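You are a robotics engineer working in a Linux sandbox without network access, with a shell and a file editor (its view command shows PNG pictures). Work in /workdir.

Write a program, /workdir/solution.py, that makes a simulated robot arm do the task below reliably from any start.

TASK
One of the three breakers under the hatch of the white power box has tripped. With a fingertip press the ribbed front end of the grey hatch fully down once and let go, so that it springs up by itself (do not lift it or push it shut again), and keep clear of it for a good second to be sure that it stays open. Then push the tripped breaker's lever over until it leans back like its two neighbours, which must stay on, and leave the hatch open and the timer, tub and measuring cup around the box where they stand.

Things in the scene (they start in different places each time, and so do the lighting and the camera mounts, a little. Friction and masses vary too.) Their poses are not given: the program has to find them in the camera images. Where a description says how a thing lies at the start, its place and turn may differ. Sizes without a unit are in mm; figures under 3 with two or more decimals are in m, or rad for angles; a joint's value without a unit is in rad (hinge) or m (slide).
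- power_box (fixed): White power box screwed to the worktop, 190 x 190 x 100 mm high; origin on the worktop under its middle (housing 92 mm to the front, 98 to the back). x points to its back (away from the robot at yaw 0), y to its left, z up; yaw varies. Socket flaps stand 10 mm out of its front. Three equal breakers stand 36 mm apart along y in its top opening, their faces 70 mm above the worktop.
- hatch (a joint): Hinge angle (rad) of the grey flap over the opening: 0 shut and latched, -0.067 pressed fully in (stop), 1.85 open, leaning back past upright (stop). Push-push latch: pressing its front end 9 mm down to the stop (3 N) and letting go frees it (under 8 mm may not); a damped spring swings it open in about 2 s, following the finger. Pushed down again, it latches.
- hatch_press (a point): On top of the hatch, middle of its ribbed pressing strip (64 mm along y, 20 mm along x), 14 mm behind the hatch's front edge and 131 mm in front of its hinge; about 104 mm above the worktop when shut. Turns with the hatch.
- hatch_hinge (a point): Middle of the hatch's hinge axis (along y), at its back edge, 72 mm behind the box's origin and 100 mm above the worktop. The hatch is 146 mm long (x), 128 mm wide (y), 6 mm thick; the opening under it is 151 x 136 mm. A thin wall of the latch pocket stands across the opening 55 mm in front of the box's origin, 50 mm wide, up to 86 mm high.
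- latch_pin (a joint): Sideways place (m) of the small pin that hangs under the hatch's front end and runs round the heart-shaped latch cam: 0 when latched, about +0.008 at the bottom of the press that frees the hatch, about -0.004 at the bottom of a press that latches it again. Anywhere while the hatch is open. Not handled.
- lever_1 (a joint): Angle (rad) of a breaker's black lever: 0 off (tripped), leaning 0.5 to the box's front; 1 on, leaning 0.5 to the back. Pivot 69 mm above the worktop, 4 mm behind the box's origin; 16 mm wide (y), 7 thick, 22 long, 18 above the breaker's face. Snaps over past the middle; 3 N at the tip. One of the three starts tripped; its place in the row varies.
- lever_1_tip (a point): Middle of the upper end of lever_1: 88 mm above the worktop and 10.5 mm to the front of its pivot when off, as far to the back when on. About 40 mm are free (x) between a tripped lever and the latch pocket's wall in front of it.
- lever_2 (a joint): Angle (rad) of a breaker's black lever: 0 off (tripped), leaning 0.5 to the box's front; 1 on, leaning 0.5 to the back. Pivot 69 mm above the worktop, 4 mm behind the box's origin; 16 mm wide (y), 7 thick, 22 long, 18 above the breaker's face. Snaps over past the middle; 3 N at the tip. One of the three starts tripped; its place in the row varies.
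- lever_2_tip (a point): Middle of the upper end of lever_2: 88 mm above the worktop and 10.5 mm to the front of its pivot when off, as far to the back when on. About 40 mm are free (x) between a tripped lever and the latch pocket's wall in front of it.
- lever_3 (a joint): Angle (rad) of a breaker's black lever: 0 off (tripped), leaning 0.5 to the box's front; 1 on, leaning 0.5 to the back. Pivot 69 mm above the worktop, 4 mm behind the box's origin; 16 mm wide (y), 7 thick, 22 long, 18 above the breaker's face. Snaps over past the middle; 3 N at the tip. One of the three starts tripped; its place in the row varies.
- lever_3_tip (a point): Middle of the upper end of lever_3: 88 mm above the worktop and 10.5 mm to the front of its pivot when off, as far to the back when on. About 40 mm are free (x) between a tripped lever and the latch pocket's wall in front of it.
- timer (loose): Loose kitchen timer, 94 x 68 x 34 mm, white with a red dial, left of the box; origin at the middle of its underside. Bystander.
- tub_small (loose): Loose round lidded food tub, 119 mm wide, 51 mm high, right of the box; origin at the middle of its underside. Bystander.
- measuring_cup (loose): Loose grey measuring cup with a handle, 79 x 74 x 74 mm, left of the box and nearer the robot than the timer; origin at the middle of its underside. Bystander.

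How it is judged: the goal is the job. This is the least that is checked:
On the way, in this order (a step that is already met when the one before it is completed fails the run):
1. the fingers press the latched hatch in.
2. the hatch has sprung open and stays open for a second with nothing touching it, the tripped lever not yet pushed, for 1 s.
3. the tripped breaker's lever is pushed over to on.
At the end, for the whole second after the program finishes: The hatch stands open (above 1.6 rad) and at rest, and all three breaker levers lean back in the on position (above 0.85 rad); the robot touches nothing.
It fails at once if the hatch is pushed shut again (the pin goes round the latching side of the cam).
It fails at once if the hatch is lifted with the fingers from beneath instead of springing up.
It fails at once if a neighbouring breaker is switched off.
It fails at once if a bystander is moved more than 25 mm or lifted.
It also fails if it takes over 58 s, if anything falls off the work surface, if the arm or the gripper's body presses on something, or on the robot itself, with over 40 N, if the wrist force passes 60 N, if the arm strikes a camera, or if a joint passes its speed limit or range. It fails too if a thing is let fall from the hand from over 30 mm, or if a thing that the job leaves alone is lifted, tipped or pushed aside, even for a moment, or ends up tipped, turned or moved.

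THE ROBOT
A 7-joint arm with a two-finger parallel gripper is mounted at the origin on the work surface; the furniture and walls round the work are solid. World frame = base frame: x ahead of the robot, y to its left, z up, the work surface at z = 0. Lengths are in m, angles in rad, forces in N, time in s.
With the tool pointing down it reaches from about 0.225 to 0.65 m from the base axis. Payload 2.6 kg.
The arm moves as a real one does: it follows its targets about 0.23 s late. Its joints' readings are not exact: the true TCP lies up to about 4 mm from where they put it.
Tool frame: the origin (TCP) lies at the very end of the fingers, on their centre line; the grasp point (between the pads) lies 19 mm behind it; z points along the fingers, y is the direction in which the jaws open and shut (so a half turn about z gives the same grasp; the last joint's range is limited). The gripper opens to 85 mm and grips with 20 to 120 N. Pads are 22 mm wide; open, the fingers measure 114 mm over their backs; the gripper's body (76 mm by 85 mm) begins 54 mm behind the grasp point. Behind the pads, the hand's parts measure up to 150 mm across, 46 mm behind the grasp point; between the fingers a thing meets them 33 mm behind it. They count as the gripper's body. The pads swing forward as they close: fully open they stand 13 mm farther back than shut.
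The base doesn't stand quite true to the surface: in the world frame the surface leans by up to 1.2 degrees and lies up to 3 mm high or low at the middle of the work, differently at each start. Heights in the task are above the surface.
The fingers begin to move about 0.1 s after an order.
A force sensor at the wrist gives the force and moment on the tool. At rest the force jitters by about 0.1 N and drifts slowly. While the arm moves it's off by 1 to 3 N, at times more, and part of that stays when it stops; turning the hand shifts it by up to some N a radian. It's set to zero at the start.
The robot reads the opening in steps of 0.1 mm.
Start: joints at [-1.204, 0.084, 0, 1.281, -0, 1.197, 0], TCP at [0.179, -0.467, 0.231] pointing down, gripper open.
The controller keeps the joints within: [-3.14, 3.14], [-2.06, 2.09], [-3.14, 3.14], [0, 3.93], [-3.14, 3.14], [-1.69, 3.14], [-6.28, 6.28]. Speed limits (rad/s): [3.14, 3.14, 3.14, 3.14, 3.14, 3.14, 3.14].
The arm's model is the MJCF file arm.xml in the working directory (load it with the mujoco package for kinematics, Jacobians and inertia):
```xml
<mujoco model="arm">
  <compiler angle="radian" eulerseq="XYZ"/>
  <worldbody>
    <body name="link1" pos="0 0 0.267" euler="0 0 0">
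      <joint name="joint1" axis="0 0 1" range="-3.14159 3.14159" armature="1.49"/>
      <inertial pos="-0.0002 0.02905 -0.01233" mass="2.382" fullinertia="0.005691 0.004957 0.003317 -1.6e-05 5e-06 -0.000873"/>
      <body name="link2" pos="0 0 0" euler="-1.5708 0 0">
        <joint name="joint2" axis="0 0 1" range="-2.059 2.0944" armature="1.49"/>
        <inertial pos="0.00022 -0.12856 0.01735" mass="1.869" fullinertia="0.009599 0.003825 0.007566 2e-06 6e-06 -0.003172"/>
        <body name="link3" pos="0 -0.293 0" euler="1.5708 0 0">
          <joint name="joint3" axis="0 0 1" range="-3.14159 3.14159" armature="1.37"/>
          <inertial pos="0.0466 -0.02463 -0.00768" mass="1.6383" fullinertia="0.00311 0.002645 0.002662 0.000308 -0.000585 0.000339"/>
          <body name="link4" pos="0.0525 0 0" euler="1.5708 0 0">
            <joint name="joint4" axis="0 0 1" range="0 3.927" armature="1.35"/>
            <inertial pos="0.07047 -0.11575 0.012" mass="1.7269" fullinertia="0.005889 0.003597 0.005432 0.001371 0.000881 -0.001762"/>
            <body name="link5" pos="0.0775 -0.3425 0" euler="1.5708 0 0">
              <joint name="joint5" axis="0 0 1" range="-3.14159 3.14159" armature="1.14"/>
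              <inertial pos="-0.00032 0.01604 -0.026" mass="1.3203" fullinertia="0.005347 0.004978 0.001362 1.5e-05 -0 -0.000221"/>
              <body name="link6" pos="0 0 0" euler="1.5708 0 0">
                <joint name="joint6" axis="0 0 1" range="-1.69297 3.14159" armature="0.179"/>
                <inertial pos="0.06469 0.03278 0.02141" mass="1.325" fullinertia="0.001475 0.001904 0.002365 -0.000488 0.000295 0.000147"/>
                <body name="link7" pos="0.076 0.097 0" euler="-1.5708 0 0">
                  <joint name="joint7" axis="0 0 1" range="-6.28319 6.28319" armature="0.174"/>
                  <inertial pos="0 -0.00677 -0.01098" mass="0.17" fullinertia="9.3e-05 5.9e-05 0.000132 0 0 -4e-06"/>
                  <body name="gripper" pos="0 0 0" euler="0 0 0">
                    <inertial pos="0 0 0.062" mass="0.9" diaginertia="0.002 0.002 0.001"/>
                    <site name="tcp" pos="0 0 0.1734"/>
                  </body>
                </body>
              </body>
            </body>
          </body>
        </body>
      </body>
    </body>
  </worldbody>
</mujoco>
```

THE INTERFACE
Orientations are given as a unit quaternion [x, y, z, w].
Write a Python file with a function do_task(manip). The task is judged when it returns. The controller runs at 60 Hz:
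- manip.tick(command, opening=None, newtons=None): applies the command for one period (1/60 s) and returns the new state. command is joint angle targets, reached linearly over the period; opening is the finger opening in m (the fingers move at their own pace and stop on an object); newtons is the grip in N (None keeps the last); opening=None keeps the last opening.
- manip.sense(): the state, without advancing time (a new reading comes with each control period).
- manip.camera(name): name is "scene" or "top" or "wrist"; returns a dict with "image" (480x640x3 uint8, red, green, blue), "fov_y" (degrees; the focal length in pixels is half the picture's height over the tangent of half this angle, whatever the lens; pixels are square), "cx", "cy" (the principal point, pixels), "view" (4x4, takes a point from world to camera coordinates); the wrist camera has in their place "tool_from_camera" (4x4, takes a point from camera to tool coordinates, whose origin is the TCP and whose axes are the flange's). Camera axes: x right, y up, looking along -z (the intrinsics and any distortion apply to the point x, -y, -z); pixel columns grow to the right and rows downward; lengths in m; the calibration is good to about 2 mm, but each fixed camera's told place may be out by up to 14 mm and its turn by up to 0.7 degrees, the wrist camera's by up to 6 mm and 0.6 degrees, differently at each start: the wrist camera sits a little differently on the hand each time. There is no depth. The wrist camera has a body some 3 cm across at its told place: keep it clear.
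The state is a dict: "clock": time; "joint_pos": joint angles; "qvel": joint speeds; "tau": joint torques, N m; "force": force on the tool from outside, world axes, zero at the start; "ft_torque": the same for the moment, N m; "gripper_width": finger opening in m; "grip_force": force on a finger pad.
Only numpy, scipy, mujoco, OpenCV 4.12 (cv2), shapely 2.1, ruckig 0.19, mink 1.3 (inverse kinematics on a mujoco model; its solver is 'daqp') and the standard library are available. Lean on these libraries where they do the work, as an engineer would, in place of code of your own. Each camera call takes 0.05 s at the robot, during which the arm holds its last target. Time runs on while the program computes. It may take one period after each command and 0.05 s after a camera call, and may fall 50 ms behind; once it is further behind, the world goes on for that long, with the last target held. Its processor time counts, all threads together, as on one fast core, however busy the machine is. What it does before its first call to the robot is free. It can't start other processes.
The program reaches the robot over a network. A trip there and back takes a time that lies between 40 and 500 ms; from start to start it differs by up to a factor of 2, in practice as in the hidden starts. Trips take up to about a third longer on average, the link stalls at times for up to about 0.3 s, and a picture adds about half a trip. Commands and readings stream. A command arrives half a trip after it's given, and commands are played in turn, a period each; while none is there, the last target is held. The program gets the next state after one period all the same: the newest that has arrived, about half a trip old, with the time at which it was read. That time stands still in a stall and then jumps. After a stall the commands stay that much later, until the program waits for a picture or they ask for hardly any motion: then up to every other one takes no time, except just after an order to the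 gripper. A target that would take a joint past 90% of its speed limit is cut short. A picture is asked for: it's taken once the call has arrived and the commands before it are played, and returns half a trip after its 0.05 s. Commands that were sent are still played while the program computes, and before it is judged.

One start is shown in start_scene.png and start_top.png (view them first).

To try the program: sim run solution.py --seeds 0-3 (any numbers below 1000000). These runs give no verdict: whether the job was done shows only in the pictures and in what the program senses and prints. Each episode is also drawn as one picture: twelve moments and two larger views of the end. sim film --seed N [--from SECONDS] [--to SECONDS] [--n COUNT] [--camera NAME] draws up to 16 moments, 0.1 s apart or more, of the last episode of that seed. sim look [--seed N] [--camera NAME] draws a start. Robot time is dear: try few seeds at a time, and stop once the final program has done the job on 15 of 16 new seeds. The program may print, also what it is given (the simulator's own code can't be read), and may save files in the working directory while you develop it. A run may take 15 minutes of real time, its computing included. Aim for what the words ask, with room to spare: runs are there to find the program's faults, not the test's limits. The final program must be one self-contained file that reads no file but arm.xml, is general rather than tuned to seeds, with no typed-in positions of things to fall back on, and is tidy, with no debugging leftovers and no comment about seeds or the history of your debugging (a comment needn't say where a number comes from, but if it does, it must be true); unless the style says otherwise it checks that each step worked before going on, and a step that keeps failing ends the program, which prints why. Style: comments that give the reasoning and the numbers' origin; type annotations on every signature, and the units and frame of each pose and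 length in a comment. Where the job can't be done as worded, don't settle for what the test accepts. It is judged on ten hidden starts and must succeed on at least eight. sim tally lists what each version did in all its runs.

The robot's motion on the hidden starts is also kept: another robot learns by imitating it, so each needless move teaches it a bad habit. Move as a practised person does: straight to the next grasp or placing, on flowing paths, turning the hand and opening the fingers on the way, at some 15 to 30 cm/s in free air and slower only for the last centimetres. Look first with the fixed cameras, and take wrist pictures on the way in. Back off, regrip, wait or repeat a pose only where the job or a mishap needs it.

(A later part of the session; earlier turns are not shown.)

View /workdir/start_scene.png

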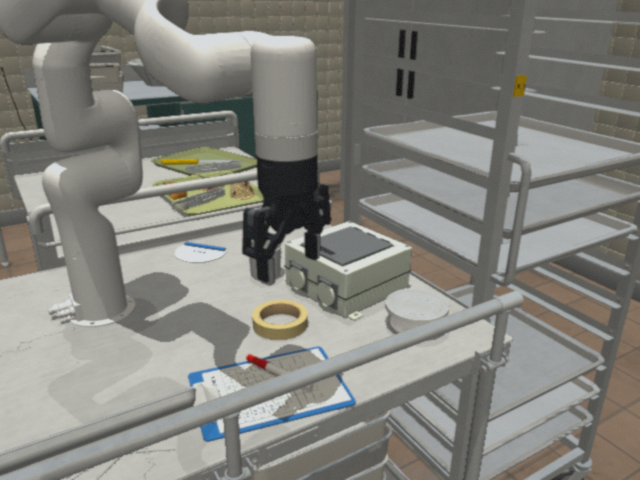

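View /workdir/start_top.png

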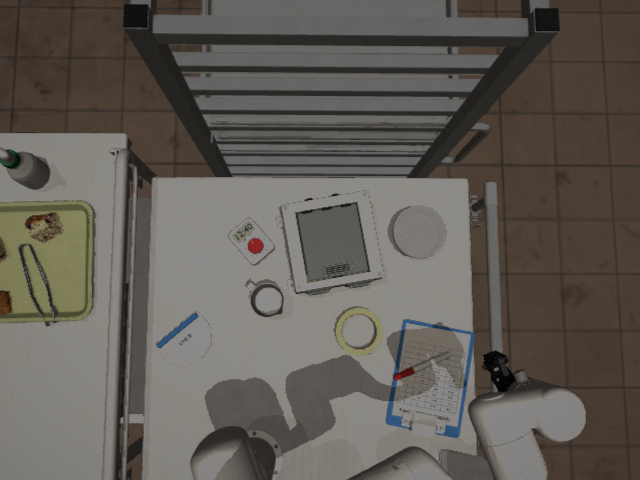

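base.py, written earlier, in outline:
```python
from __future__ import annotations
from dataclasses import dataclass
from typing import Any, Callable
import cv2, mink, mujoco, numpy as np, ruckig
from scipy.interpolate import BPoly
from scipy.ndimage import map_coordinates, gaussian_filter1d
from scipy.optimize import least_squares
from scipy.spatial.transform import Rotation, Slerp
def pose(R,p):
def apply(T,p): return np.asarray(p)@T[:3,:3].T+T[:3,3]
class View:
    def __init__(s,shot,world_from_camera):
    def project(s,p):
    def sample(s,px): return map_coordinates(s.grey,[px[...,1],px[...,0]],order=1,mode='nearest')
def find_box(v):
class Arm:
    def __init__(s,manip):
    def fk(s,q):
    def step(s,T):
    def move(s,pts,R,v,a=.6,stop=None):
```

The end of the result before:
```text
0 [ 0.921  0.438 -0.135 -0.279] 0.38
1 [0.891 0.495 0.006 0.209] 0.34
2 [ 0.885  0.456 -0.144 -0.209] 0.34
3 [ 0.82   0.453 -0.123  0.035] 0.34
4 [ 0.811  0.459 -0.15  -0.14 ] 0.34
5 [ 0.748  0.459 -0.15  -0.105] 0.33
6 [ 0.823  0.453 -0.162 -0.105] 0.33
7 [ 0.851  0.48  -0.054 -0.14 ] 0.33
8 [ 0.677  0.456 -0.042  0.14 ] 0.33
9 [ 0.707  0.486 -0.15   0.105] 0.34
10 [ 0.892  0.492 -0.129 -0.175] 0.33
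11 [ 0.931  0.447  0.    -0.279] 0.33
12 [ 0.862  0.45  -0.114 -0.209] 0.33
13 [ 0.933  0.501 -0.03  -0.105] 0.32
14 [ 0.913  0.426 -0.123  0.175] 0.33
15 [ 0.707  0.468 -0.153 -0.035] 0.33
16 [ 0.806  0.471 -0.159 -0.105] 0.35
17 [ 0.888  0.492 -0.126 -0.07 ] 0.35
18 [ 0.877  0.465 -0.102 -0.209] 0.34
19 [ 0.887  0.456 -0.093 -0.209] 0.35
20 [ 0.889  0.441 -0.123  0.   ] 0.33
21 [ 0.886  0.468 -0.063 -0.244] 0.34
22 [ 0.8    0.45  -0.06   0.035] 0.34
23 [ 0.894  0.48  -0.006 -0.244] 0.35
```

```bash
cd /workdir; sim tally; sim run probe.py --seeds 0; python -c "
import pickle,cv2,numpy as np
np.set_printoptions(precision=2,suppress=True,linewidth=150,threshold=100000)
S,B,L=pickle.load(open('d/p0.pkl','rb'))
I=[s[1]['image'][...,::-1] for s in S]
print([(s[0],round(s[3]['clock'],2)) for s in S])
cv2.imwrite('m.png',np.vstack([np.hstack(I[k:k+3]) for k in range(0,12,3)]))
L[:,1:7]*=1000;print(L[::6])"
```

View /workdir/m.png

```text
version 1, probe.py: 2 runs, on seeds 0-1; peak wrist force 0 N, highest fall 0 mm, largest shift of a thing to be left alone 0 mm
The program as it stands hasn't run.
seed 0: ran (13.92 s, 0.27 s of it while the program computed)
  peaks (forces smoothed over 0.04 s; joint_speed as a share of its limit): {'wrist_N': 21.44, 'joint_speed': 0.23}
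  printed:
    0.9080280661582947 0.4800000000000003 -0.12899999999999973 -0.24434609527920614
seed 0 drawn, picture: /workdir/pics/film_3_0.png
1 run
[('start', 0.1), ('h0', 2.88), ('hover', 3.52), ('pressed', 8.27), ('o0', 9.62), ('o1', 10.04), ('o2', 10.47), ('o3', 10.9), ('o4', 11.33), ('o5', 11.75), ('o6', 12.19), ('o7', 12.61)]
[[   0.5   179.32 -466.73  231.3   179.31 -466.73  231.3    -0.     -0.05   -0.02    0.09]
 [   0.6   179.99 -465.6   231.39  179.31 -466.73  231.3    -0.03   -0.13    0.03    0.09]
 [   0.7   183.25 -460.11  231.82  179.38 -466.67  231.31   -0.32   -0.11    0.01    0.08]
 [   0.81  189.58 -449.47  232.61  179.9  -465.61  231.3    -0.55   -0.37   -0.13    0.06]
 [   0.91  198.99 -433.7   233.69  181.5  -462.95  231.54   -0.26   -0.61   -0.61    0.05]
 [   1.01  211.47 -412.89  234.93  184.71 -457.55  231.95    0.08   -0.18   -0.53    0.03]
 [   1.11  225.78 -389.18  236.05  190.72 -447.67  232.71   -0.25   -0.07   -0.37    0.02]
 [   1.21  240.32 -365.27  236.83  199.9  -432.91  233.82    0.54    0.73   -0.57    0.  ]
 [   1.31  254.95 -341.4   237.21  211.83 -413.89  235.1    -2.28    0.34   -0.76    0.  ]
 [   1.4   269.69 -317.59  237.12  224.2  -394.12  236.18   -0.28    1.66   -0.71    0.  ]
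 [   1.5   284.54 -293.86  236.48  238.41 -371.29  237.05    0.15    1.25   -0.15    0.  ]
 [   1.61  299.53 -270.25  235.2   254.14 -345.95  237.48   -0.28    1.8     0.96    0.  ]
 [   1.71  314.66 -246.78  233.12  268.85 -322.37  237.36    0.5     0.6    -0.33    0.  ]
 [   1.79  329.96 -223.54  230.05  281.2  -302.72  236.82   -1.71    0.62   -0.79    0.  ]
 [   1.91  345.44 -200.62  225.71  298.63 -275.31  235.31    0.19   -0.51    0.19    0.  ]
 [   2.01  361.12 -178.23  219.67  313.72 -252.    233.16    0.3    -0.65    0.13    0.  ]
 [   2.11  376.96 -156.77  211.21  328.97 -228.93  230.03   -0.54    0.39    0.35    0.  ]
 [   2.2   392.66 -137.27  199.27  343.11 -208.11  226.05   -2.14   -0.49    0.22    0.  ]
 [   2.31  405.93 -123.2   184.29  360.03 -184.16  219.44   -0.84    1.29    1.59    0.  ]
 [   2.4   414.71 -116.34  169.39  374.43 -164.9   211.73   -0.51    0.01   -0.83    0.  ]
 [   2.51  419.42 -114.44  157.81  390.44 -144.88  199.48   -1.55   -0.54   -1.      0.  ]
 [   2.61  421.39 -114.41  151.43  402.51 -131.03  186.08   -0.52    0.04   -0.68    0.  ]
 [   2.71  421.78 -114.48  150.01  411.03 -122.34  172.87   -0.57    1.07   -1.37    0.  ]
 [   2.96  421.78 -114.48  150.    419.84 -115.28  153.65   -0.68    0.11   -0.13    0.  ]
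 [   3.06  421.78 -114.48  150.    420.83 -114.77  151.48   -0.37   -0.07   -0.23    0.  ]
 [   3.16  421.78 -114.48  150.    421.34 -114.59  150.62   -0.74   -0.25   -0.77    0.  ]
 [   3.26  421.78 -114.48  150.    421.58 -114.52  150.24   -0.53   -0.07   -0.18    0.  ]
 [   3.35  421.78 -114.48  150.    421.68 -114.5   150.1    -0.69   -0.3     0.04    0.  ]
 [   3.58  421.84 -114.5   149.76  421.77 -114.49  150.01   -0.76   -0.32   -0.11    0.  ]
 [   3.67  422.67 -114.71  146.34  421.78 -114.49  150.     -0.82    0.04   -0.26    0.  ]
 [   3.78  424.69 -115.21  138.03  421.97 -114.54  149.64   -0.84   -0.48    0.11    0.  ]
 [   3.88  427.03 -115.79  128.37  422.64 -114.71  147.66   -0.5     0.      0.29    0.  ]
 [   3.98  428.89 -116.26  120.7   424.03 -115.07  142.62   -0.94   -0.26    0.01    0.  ]
 [   4.08  429.52 -116.41  118.1   425.91 -115.53  134.56   -0.48   -0.89   -0.08    0.  ]
 [   4.18  429.54 -116.42  118.    427.38 -115.88  127.18   -0.48   -0.97   -0.58    0.  ]
 [   4.28  429.54 -116.42  118.    428.3  -116.1   122.21   -0.6    -0.18   -0.64    0.  ]
 [   4.38  429.54 -116.42  118.    428.87 -116.24  119.76   -1.22   -0.04   -0.62    0.  ]
 [   4.48  429.54 -116.42  118.    429.22 -116.33  118.75   -0.77    0.04   -0.45    0.  ]
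 [   4.58  429.54 -116.42  117.9   429.38 -116.37  118.29   -0.6    -0.13   -0.25    0.  ]
 [   4.68  429.54 -116.42  117.31  429.47 -116.4   118.11   -1.04   -0.38    0.08    0.  ]
 [   4.78  429.54 -116.42  116.71  429.53 -116.42  117.94   -0.92   -0.19   -0.35    0.  ]
 [   4.88  429.54 -116.42  116.11  429.55 -116.42  117.62   -0.82   -0.35   -0.25    0.  ]
 [   4.97  429.54 -116.42  115.51  429.55 -116.42  117.14   -0.8    -0.29   -0.5     0.  ]
 [   5.08  429.54 -116.42  114.91  429.55 -116.42  116.54   -0.76   -0.21   -0.33    0.  ]
 [   5.17  429.54 -116.42  114.31  429.55 -116.42  116.01   -1.05   -0.59   -0.24    0.  ]
 [   5.28  429.54 -116.42  113.71  429.55 -116.42  115.37   -0.59   -0.35   -0.28    0.  ]
 [   5.38  429.54 -116.42  113.11  429.55 -116.42  114.77   -0.67    0.04   -0.07    0.  ]
 [   5.48  429.54 -116.42  112.51  429.55 -116.42  114.17   -0.81   -0.26   -0.12    0.  ]
 [   5.58  429.54 -116.42  111.91  429.55 -116.42  113.62   -0.73   -0.14   -0.31    0.  ]
 [   5.68  429.54 -116.42  111.31  429.55 -116.42  112.97   -0.53   -0.1     0.11    0.  ]
 [   5.78  429.54 -116.42  110.71  429.55 -116.42  112.37   -0.64   -0.44   -0.07    0.  ]
 [   5.88  429.54 -116.42  110.11  429.55 -116.42  111.77   -0.61   -0.29    0.04    0.  ]
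 [   5.98  429.54 -116.42  109.51  429.54 -116.42  111.17   -0.68   -0.09   -0.02    0.  ]
 [   6.07  429.54 -116.42  108.91  429.55 -116.42  110.67   -0.66    0.13    0.02    0.  ]
 [   6.18  429.54 -116.42  108.31  429.55 -116.42  109.97   -0.77   -0.06    0.      0.  ]
 [   6.28  429.54 -116.42  107.71  429.62 -116.44  109.53   -2.27    0.27    1.49    0.  ]
 [   6.38  429.54 -116.42  107.11  429.62 -116.43  108.97   -1.88    0.33    1.63    0.  ]
 [   6.47  429.54 -116.42  106.51  429.61 -116.42  108.43   -2.11    0.62    1.98    0.  ]
 [   6.58  429.54 -116.42  105.91  429.61 -116.42  107.79   -2.04    0.29    1.84    0.  ]
 [   6.68  429.54 -116.42  105.31  429.61 -116.41  107.19   -1.59    0.35    1.82    0.  ]
 [   6.78  429.54 -116.42  104.71  429.61 -116.41  106.63   -2.1     0.3     1.7     0.  ]
 [   6.88  429.54 -116.42  104.11  429.61 -116.4   106.03   -2.05    0.39    1.79    0.  ]
 [   6.98  429.54 -116.42  103.51  429.62 -116.4   105.4    -2.27    0.62    2.11    0.  ]
 [   7.08  429.54 -116.42  102.91  429.63 -116.39  104.81   -1.98    0.52    1.84    0.  ]
 [   7.18  429.54 -116.42  102.31  429.64 -116.39  104.21   -2.36    0.79    2.15    0.  ]
 [   7.28  429.54 -116.42  101.71  429.65 -116.38  103.62   -1.79    0.67    1.88    0.  ]
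 [   7.38  429.54 -116.42  101.11  429.66 -116.38  103.08   -1.56    0.53    1.84    0.  ]
 [   7.47  429.54 -116.42  100.51  429.67 -116.38  102.54   -1.87    0.34    1.82    0.  ]
 [   7.57  429.54 -116.42   99.91  429.69 -116.38  101.95   -1.6     0.58    1.87    0.  ]
 [   7.68  429.54 -116.42   99.31  429.71 -116.38  101.27   -2.      0.6     2.39   -0.  ]
 [   7.78  429.54 -116.42   98.91  429.83 -116.4   101.01   -5.77    1.95    8.21   -0.  ]
 [   7.88  429.54 -116.42   98.91  429.9  -116.42  100.86   -8.87    2.86   12.63   -0.  ]
 [   7.98  429.54 -116.42   98.91  429.96 -116.43  100.77  -11.13    3.16   15.49   -0.  ]
 [   8.07  429.54 -116.42   98.91  429.97 -116.43  100.74  -11.98    3.47   16.57   -0.  ]
 [   8.31  429.54 -116.42   98.94  429.99 -116.44  100.73  -12.53    3.54   17.23   -0.  ]
 [   8.4   429.49 -116.41  100.88  429.99 -116.44  100.73  -12.49    3.44   17.12   -0.  ]
 [   8.5   428.05 -116.05  109.28  429.93 -116.43  100.79  -10.75    3.28   14.65   -0.  ]
 [   8.61  420.03 -114.05  123.27  429.59 -116.36  101.72   -0.53   -0.41    0.43   -0.  ]
 [   8.71  404.84 -110.26  135.18  428.25 -116.1   106.84    0.5    -1.29    1.19   -0.  ]
 [   8.8   387.41 -105.92  143.12  423.56 -114.92  115.39    1.11   -0.22   -0.     -0.  ]
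 [   8.9   372.61 -102.23  147.76  413.69 -112.47  126.26    0.27   -1.27    0.17   -0.  ]
 [   9.    365.14 -100.36  149.64  400.1  -109.1   135.91   -0.61   -1.15    1.54    0.  ]
 [   9.1   363.58  -99.97  150.    386.01 -105.61  142.75   -1.71   -0.31    0.03    0.  ]
 [   9.2   363.56  -99.97  150.    375.35 -102.95  146.78   -1.01   -0.76   -0.34    0.  ]
 [   9.3   363.56  -99.97  150.    369.17 -101.4   148.75   -1.02   -0.35   -0.39    0.  ]
 [   9.41  363.56  -99.97  150.    365.96 -100.59  149.62   -1.1    -0.08    0.27    0.  ]
 [   9.69  363.56  -99.97  150.    363.82 -100.04  150.01   -0.57   -0.18   -0.21    0.  ]
 [   9.79  363.56  -99.97  150.    363.67 -100.    150.01   -0.81   -0.23   -0.3     0.  ]
 [   9.89  363.56  -99.97  150.    363.61  -99.98  150.     -0.89   -0.54   -0.22    0.  ]
 [  10.11  363.56  -99.97  150.    363.57  -99.97  150.     -0.88   -0.33   -0.1     0.  ]
 [  10.22  363.56  -99.97  150.    363.57  -99.97  150.     -0.74   -0.49   -0.15    0.  ]
 [  10.32  363.56  -99.97  150.    363.57  -99.97  150.     -0.76   -0.54   -0.2     0.  ]
 [  10.54  363.56  -99.97  150.    363.56  -99.97  150.     -0.6    -0.36   -0.13    0.  ]
 [  10.64  363.56  -99.97  150.    363.57  -99.97  150.     -0.85   -0.5    -0.24    0.  ]
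 [  10.73  363.56  -99.97  150.    363.56  -99.97  150.     -0.75   -0.44   -0.43    0.  ]
 [  10.96  363.56  -99.97  150.    363.57  -99.97  150.     -0.69   -0.43   -0.24    0.  ]
 [  11.07  363.56  -99.97  150.    363.56  -99.97  150.     -0.66   -0.28   -0.16    0.  ]
 [  11.17  363.56  -99.97  150.    363.57  -99.97  150.     -0.86   -0.42   -0.06    0.  ]
 [  11.4   363.56  -99.97  150.    363.56  -99.97  150.     -0.8    -0.49    0.13    0.  ]
 [  11.49  363.56  -99.97  150.    363.56  -99.97  150.     -0.79   -0.42    0.02    0.  ]
 [  11.6   363.56  -99.97  150.    363.56  -99.97  150.     -0.82   -0.42   -0.15    0.  ]
 [  11.82  363.56  -99.97  150.    363.56  -99.97  150.     -0.56   -0.51   -0.36    0.  ]
 [  11.93  363.56  -99.97  150.    363.57  -99.97  150.     -0.94   -0.47   -0.06    0.  ]
 [  12.03  363.56  -99.97  150.    363.56  -99.97  150.     -0.79   -0.47   -0.25    0.  ]
 [  12.26  363.56  -99.97  150.    363.57  -99.97  150.     -0.52   -0.37   -0.16    0.  ]
 [  12.35  363.56  -99.97  150.    363.56  -99.97  150.     -0.55   -0.46   -0.24    0.  ]
 [  12.46  363.56  -99.97  150.    363.56  -99.97  150.     -0.82   -0.33   -0.26    0.  ]]
```

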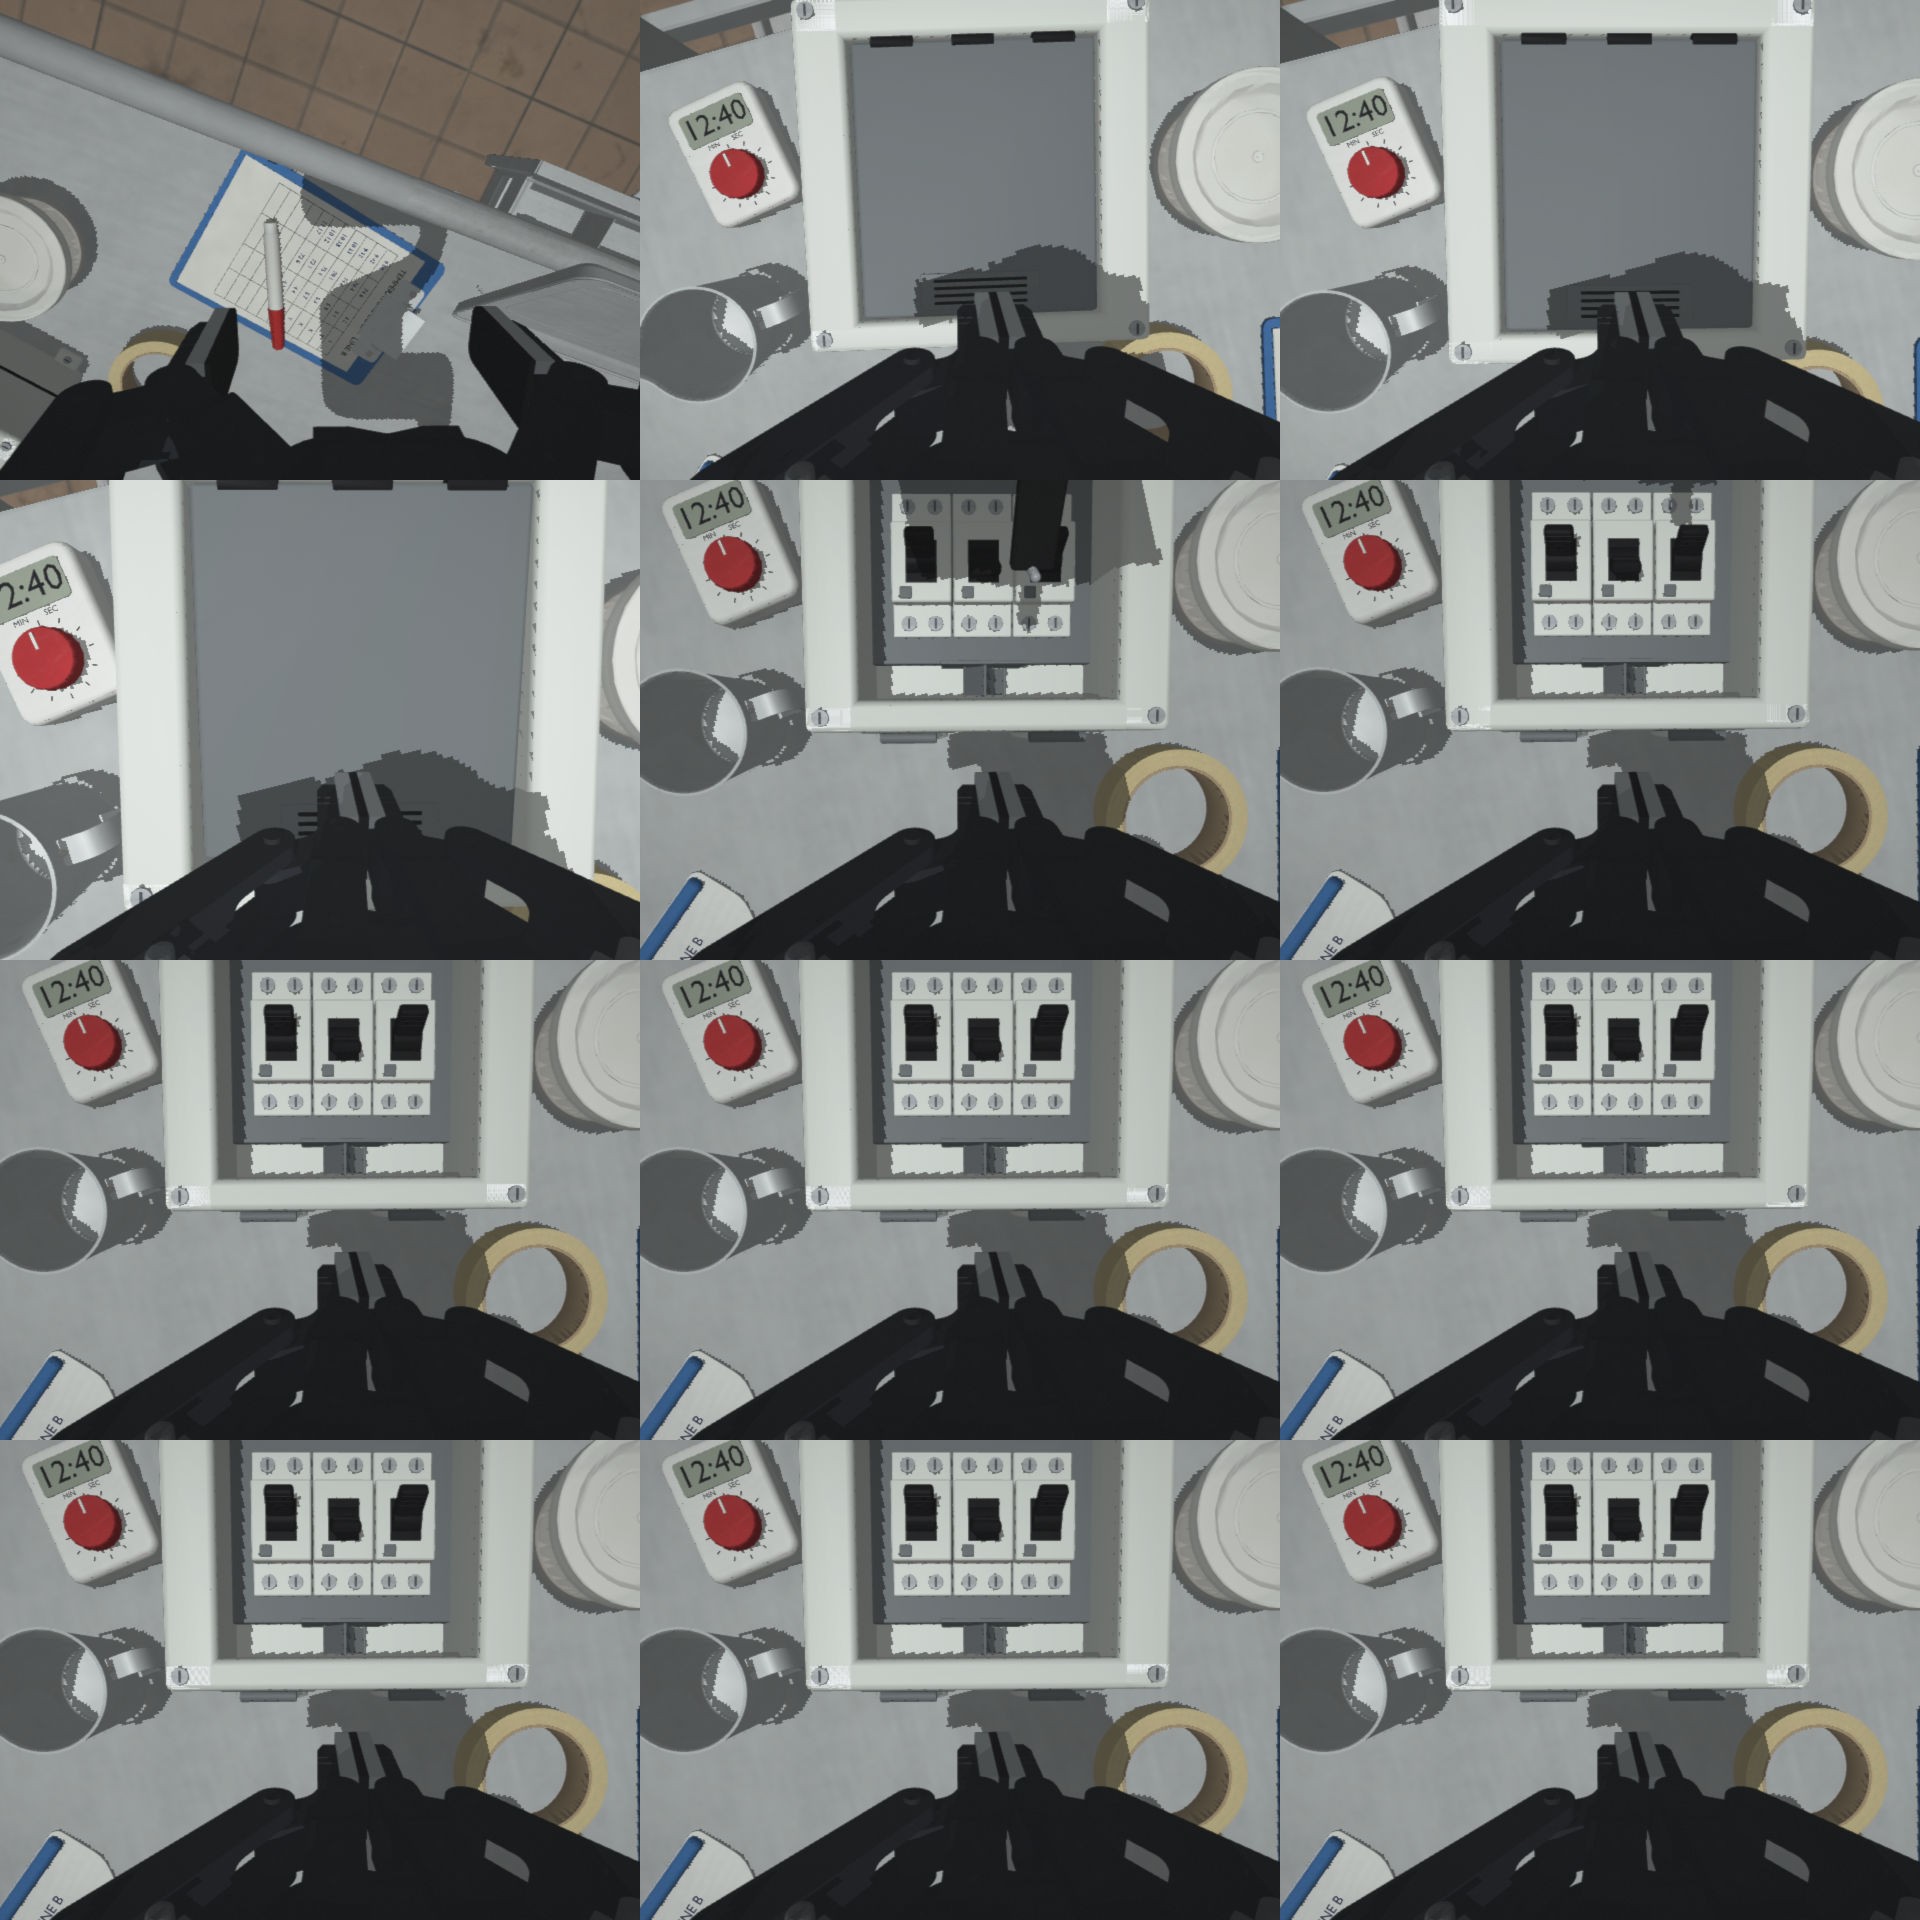

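```bash
cd /workdir; sim film --seed 0 --from 8.4 --to 10.6 --n 12 --camera scene; python -c "
import pickle,cv2,numpy as np
S,B,L=pickle.load(open('d/p0.pkl','rb'))
z=lambda w,k:cv2.resize((255*(w[...,::-1]/255.)**.65).astype('uint8'),None,fx=k,fy=k,interpolation=cv2.INTER_CUBIC)
cv2.imwrite('m2.png',np.hstack([z(S[2][1]['image'][:375,150:550],2.4),z(S[8][1]['image'][:225,230:470],4)]))"; ls -t pics | head -2; cp pics/$(ls -t pics | head -1) m.png
```

View /workdir/m.png

View /workdir/m2.png

View /workdir/pics/film_3_0.png

```text
picture: /workdir/pics/part_0_0.png
part_0_0.png
film_3_0.png
```

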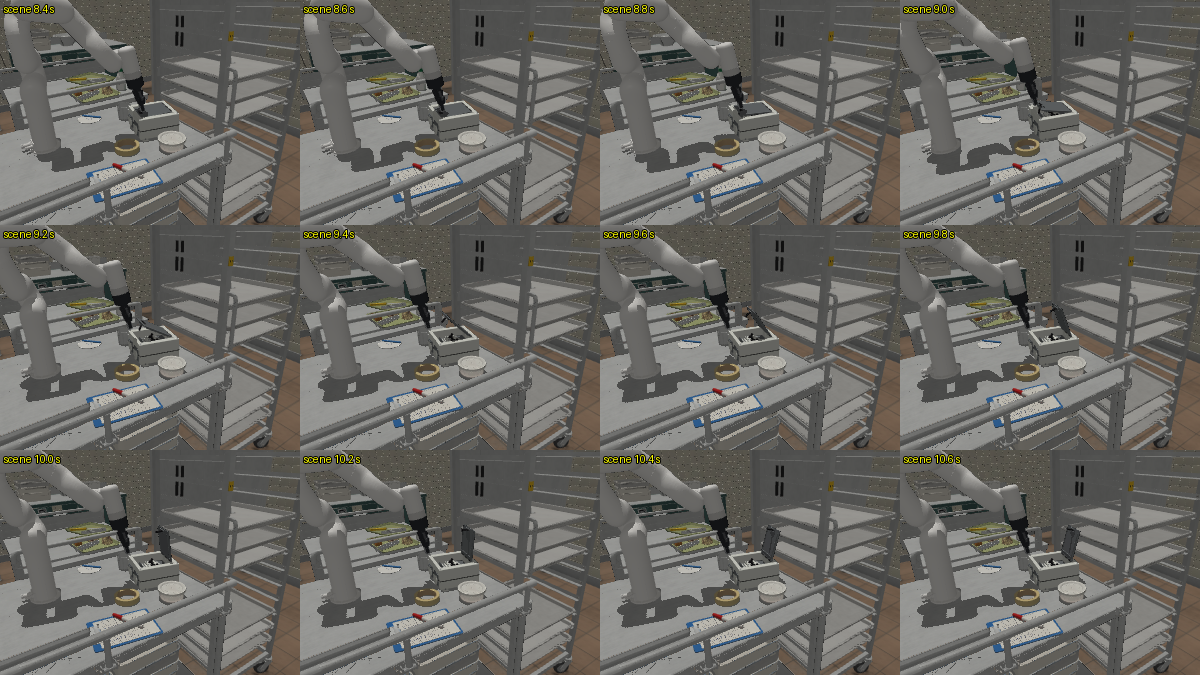

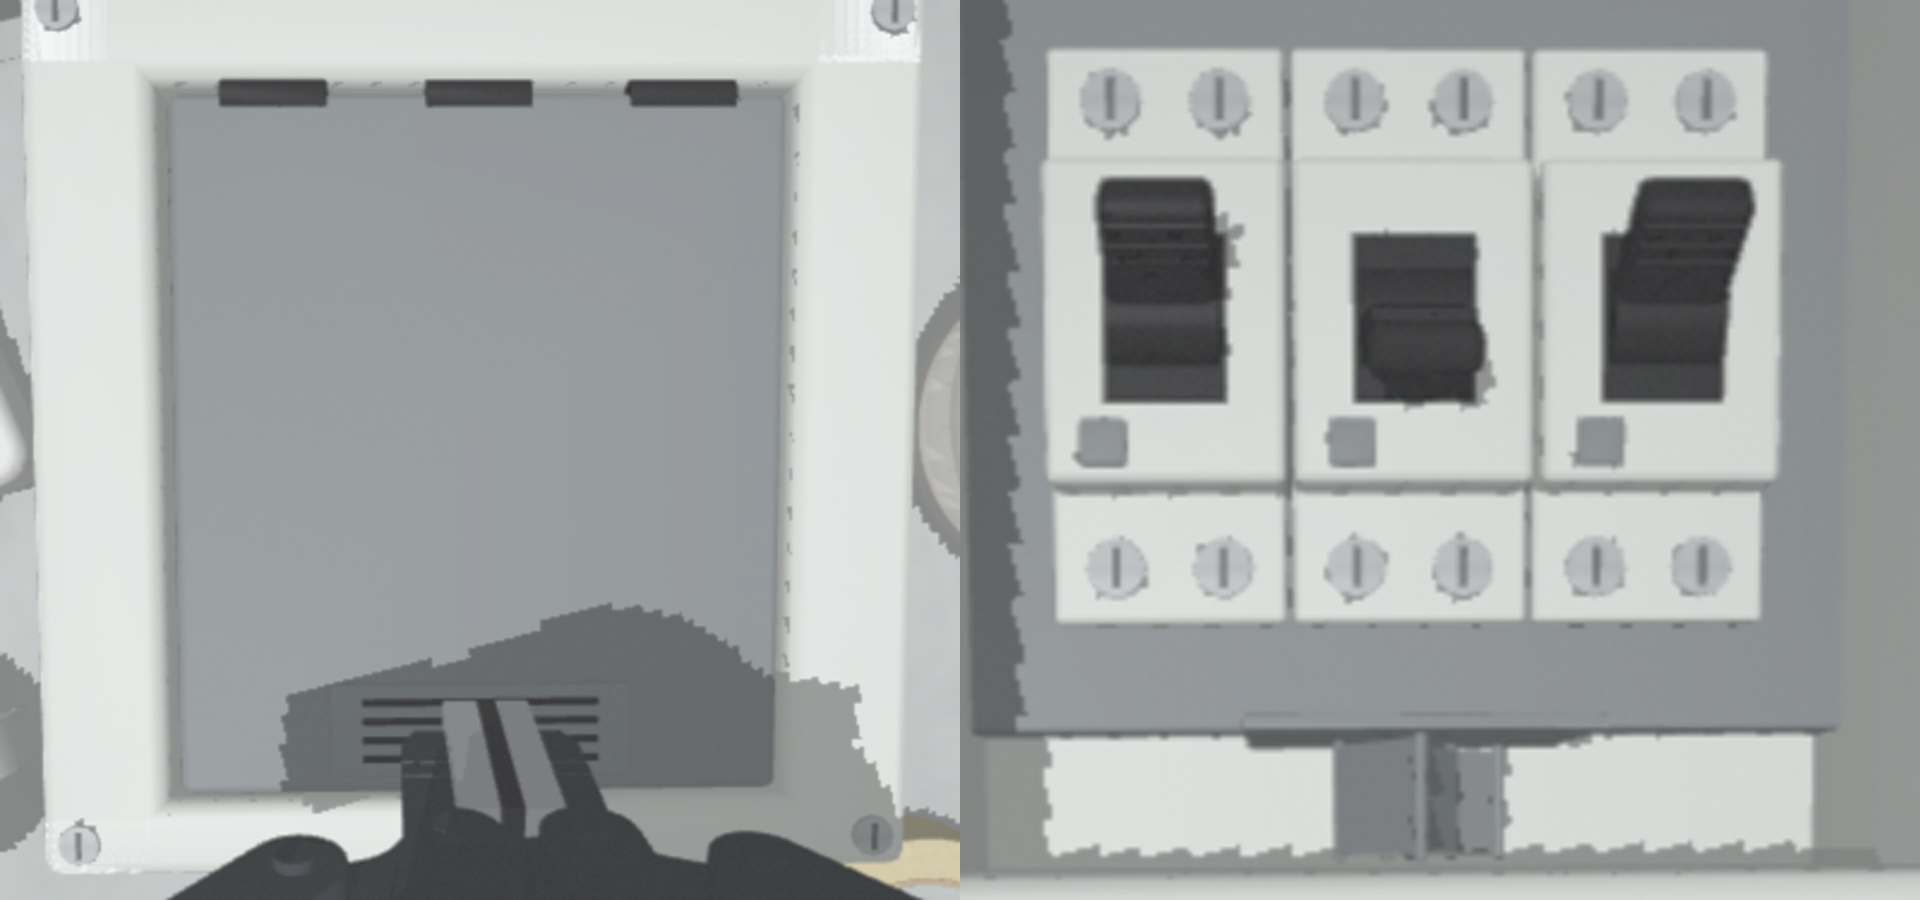

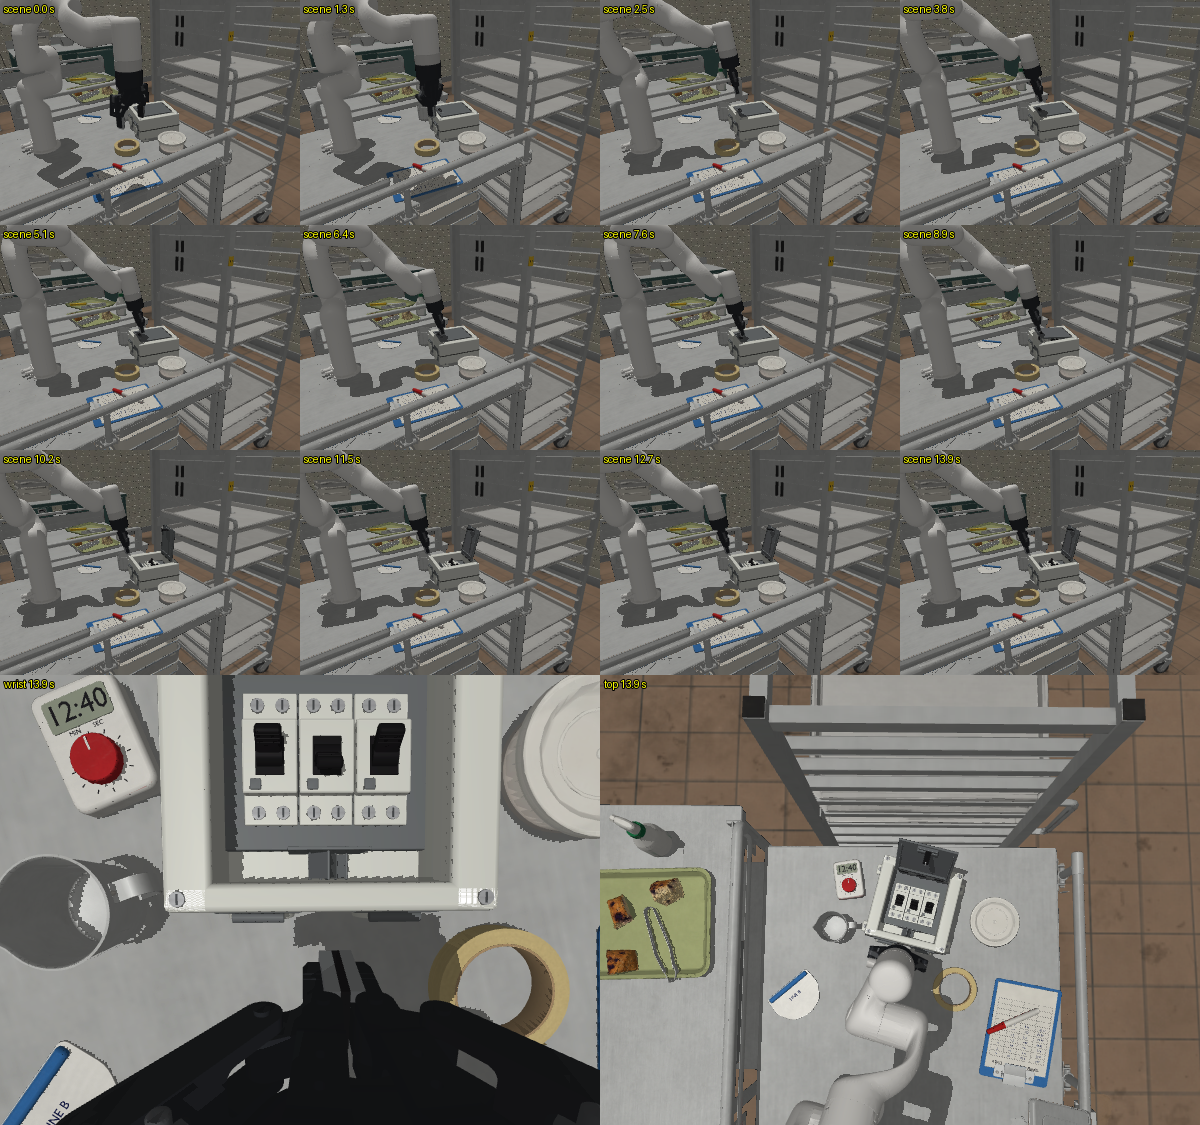

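```bash
cd /workdir; cat > t2.py <<'E'
from base import *
import pickle,time
np.set_printoptions(precision=2,suppress=True,linewidth=150)
S,B,L=pickle.load(open('d/p0.pkl','rb'))
def cal(c,w=.0854):
    v=View(c,c['tool_from_camera']);v.grey=cv2.GaussianBlur(np.log(v.grey+10),(0,0),.8)
    P=[];N=[]
    for s in(-1,1):
        for x in np.linspace(-.007,.007,8):P.append([x,s*w/2,-.013]);N.append([0,-s,0])
        for y in np.linspace(.001,.006,8):P.append([.011,s*(w/2+y),-.013]);N.append([1,0,0])
    P=np.array(P);N=np.array(N)*.0005;best=np.zeros(3)
    for st,n in((.001,8),(.0002,5)):
        g=best+st*np.mgrid[-n:n+1,-n:n+1,-n:n+1].reshape(3,-1).T
        p=P+g[:,None];sc=(v.sample(v.project(p+N))-v.sample(v.project(p-N))).mean(1);best=g[sc.argmax()]
    return best,sc.max(),v.project(P+best)
c=dict(S[0][1]);I=[];A=[]
for i in range(24):
    c['image']=cv2.imread(f'd/w{i}.png')[...,::-1].copy();b,sc,px=cal(c);print(i,b*1000,round(sc,2));A.append(b*1000)
    im=cv2.resize(c['image'][...,::-1],None,fx=2,fy=2)
    for p in px:cv2.circle(im,tuple(np.round(p*2+.5).astype(int)),1,(0,255,0),-1)
    I.append(np.hstack([im[550:730,390:520],im[550:730,870:1000]]))
print(np.mean(A,0),np.std(A,0))
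cv2.imwrite('m.png',np.vstack([np.hstack(I[k:k+6]) for k in range(0,24,6)]))
b,_,_=cal(S[0][1]);M=S[0][1]['tool_from_camera'].copy();M[:3,3]-=b
print('closed tip',View(S[2][1],M).project(np.array([[.011,-.0075,0],[.011,.0075,0]])),'seen',np.array([[443,701],[527,701]])/2.4+[150-.3,-.3])
def back(k,px,z):
    v=View(S[k][1],np.linalg.inv(B)@S[k][2]@M);d=np.c_[(px-v.c)/v.f*[1,-1],-np.ones(len(px))]@v.pose[:3,:3].T
    return 1000*(v.pose[:3,3]+d*((z-v.pose[2,3])/d[:,2:]))
h=lambda p:(np.array(p)+.5)/2.4-.5+[150,0]
for z in(.102,.106):print('hatch',back(2,h([[173,96],[784,96],[184,790],[773,786]]),z))
print('knuckles',back(2,h([[219,79],[327,106],[425,80],[532,106],[629,80],[738,106]]),.1035))
print('ribs',back(2,h([[362,703],[598,701],[362,722],[598,720],[362,741],[598,739],[362,760],[598,758]]),.107))
g=lambda p:(np.array(p)-[960,0]+.5)/4-.5+[230,0]
print('slots',back(8,g([[1353,234],[1477,234],[1354,402],[1476,402],[1103,402],[1227,402],[1602,402],[1724,402]]),.073))
print('tips',back(8,g([[1097,200],[1213,200],[1155,178],[1637,200],[1754,200],[1365,348],[1485,348]]),.091))
E
python t2.py
```

View /workdir/m.png

```text
0 [-4.8  1.4 -2.6] 0.87
1 [-4.  -4.6 -1.8] 0.73
2 [-6.2  0.4 -0.4] 0.86
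3 [-1.2 -0.4 -3.6] 0.96
4 [-0.4 -0.4  3.8] 0.75
5 [2.8 1.  1.2] 1.0
6 [-1.8  1.2 -5.4] 0.96
7 [-1.6 -2.2 -2.8] 0.97
8 [-2.6 -2.6 -2.8] 1.01
9 [-1.6  2.  -2.4] 0.58
10 [-5.2 -4.2  2.2] 0.73
11 [-6.2  1.2  0.6] 0.87
12 [ 0.2 -1.  -4.8] 1.05
13 [-1.8  2.6 -3.6] 0.6
14 [-4.6  1.  -1.4] 0.45
15 [-0.6 -6.  -4.6] 0.55
16 [-4.8 -1.4 -4. ] 0.49
17 [ 2.2 -1.4 -5. ] 0.92
18 [-5.2  0.4 -5.2] 0.8
19 [-3.8 -3.4 -1. ] 0.59
20 [-1.4 -0.2 -3.2] 0.63
21 [ 0.4 -0.4 -2.8] 1.09
22 [-3.8  0.2  0.6] 0.98
23 [-2.8  0.  -6. ] 0.82
[-2.45 -0.7  -2.29] [2.43 2.14 2.51]
closed tip [[332.01 292.06]
 [370.23 292.07]] seen [[334.28 291.78]
 [369.28 291.78]]
hatch [[ 68.9   61.01 102.  ]
 [ 68.95 -67.33 102.  ]
 [-79.28  60.69 102.  ]
 [-78.36 -68.71 102.  ]]
hatch [[ 67.16  60.09 106.  ]
 [ 67.2  -65.69 106.  ]
 [-78.06  59.77 106.  ]
 [-77.16 -67.04 106.  ]]
knuckles [[ 71.69  51.04 103.5 ]
 [ 66.23  28.57 103.5 ]
 [ 71.5    8.14 103.5 ]
 [ 66.25 -14.2  103.5 ]
 [ 71.52 -34.35 103.5 ]
 [ 66.26 -57.17 103.5 ]]
ribs [[-58.91  21.38 107.  ]
 [-58.47 -28.89 107.  ]
 [-63.01  21.39 107.  ]
 [-62.57 -28.94 107.  ]
 [-67.11  21.39 107.  ]
 [-66.67 -29.   107.  ]
 [-71.23  21.4  107.  ]
 [-70.79 -29.06 107.  ]]
slots [[ 11.24   6.49  73.  ]
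 [ 11.24 -11.46  73.  ]
 [-12.61   6.28  73.  ]
 [-12.6  -11.49  73.  ]
 [-12.62  42.83  73.  ]
 [-12.61  24.77  73.  ]
 [-12.59 -29.84  73.  ]
 [-12.58 -47.61  73.  ]]
tips [[  8.59  41.23  91.  ]
 [  8.6   25.79  91.  ]
 [ 11.45  33.5   91.  ]
 [  8.63 -30.67  91.  ]
 [  8.63 -46.25  91.  ]
 [-10.68   5.49  91.  ]
 [-10.67 -10.58  91.  ]]
```

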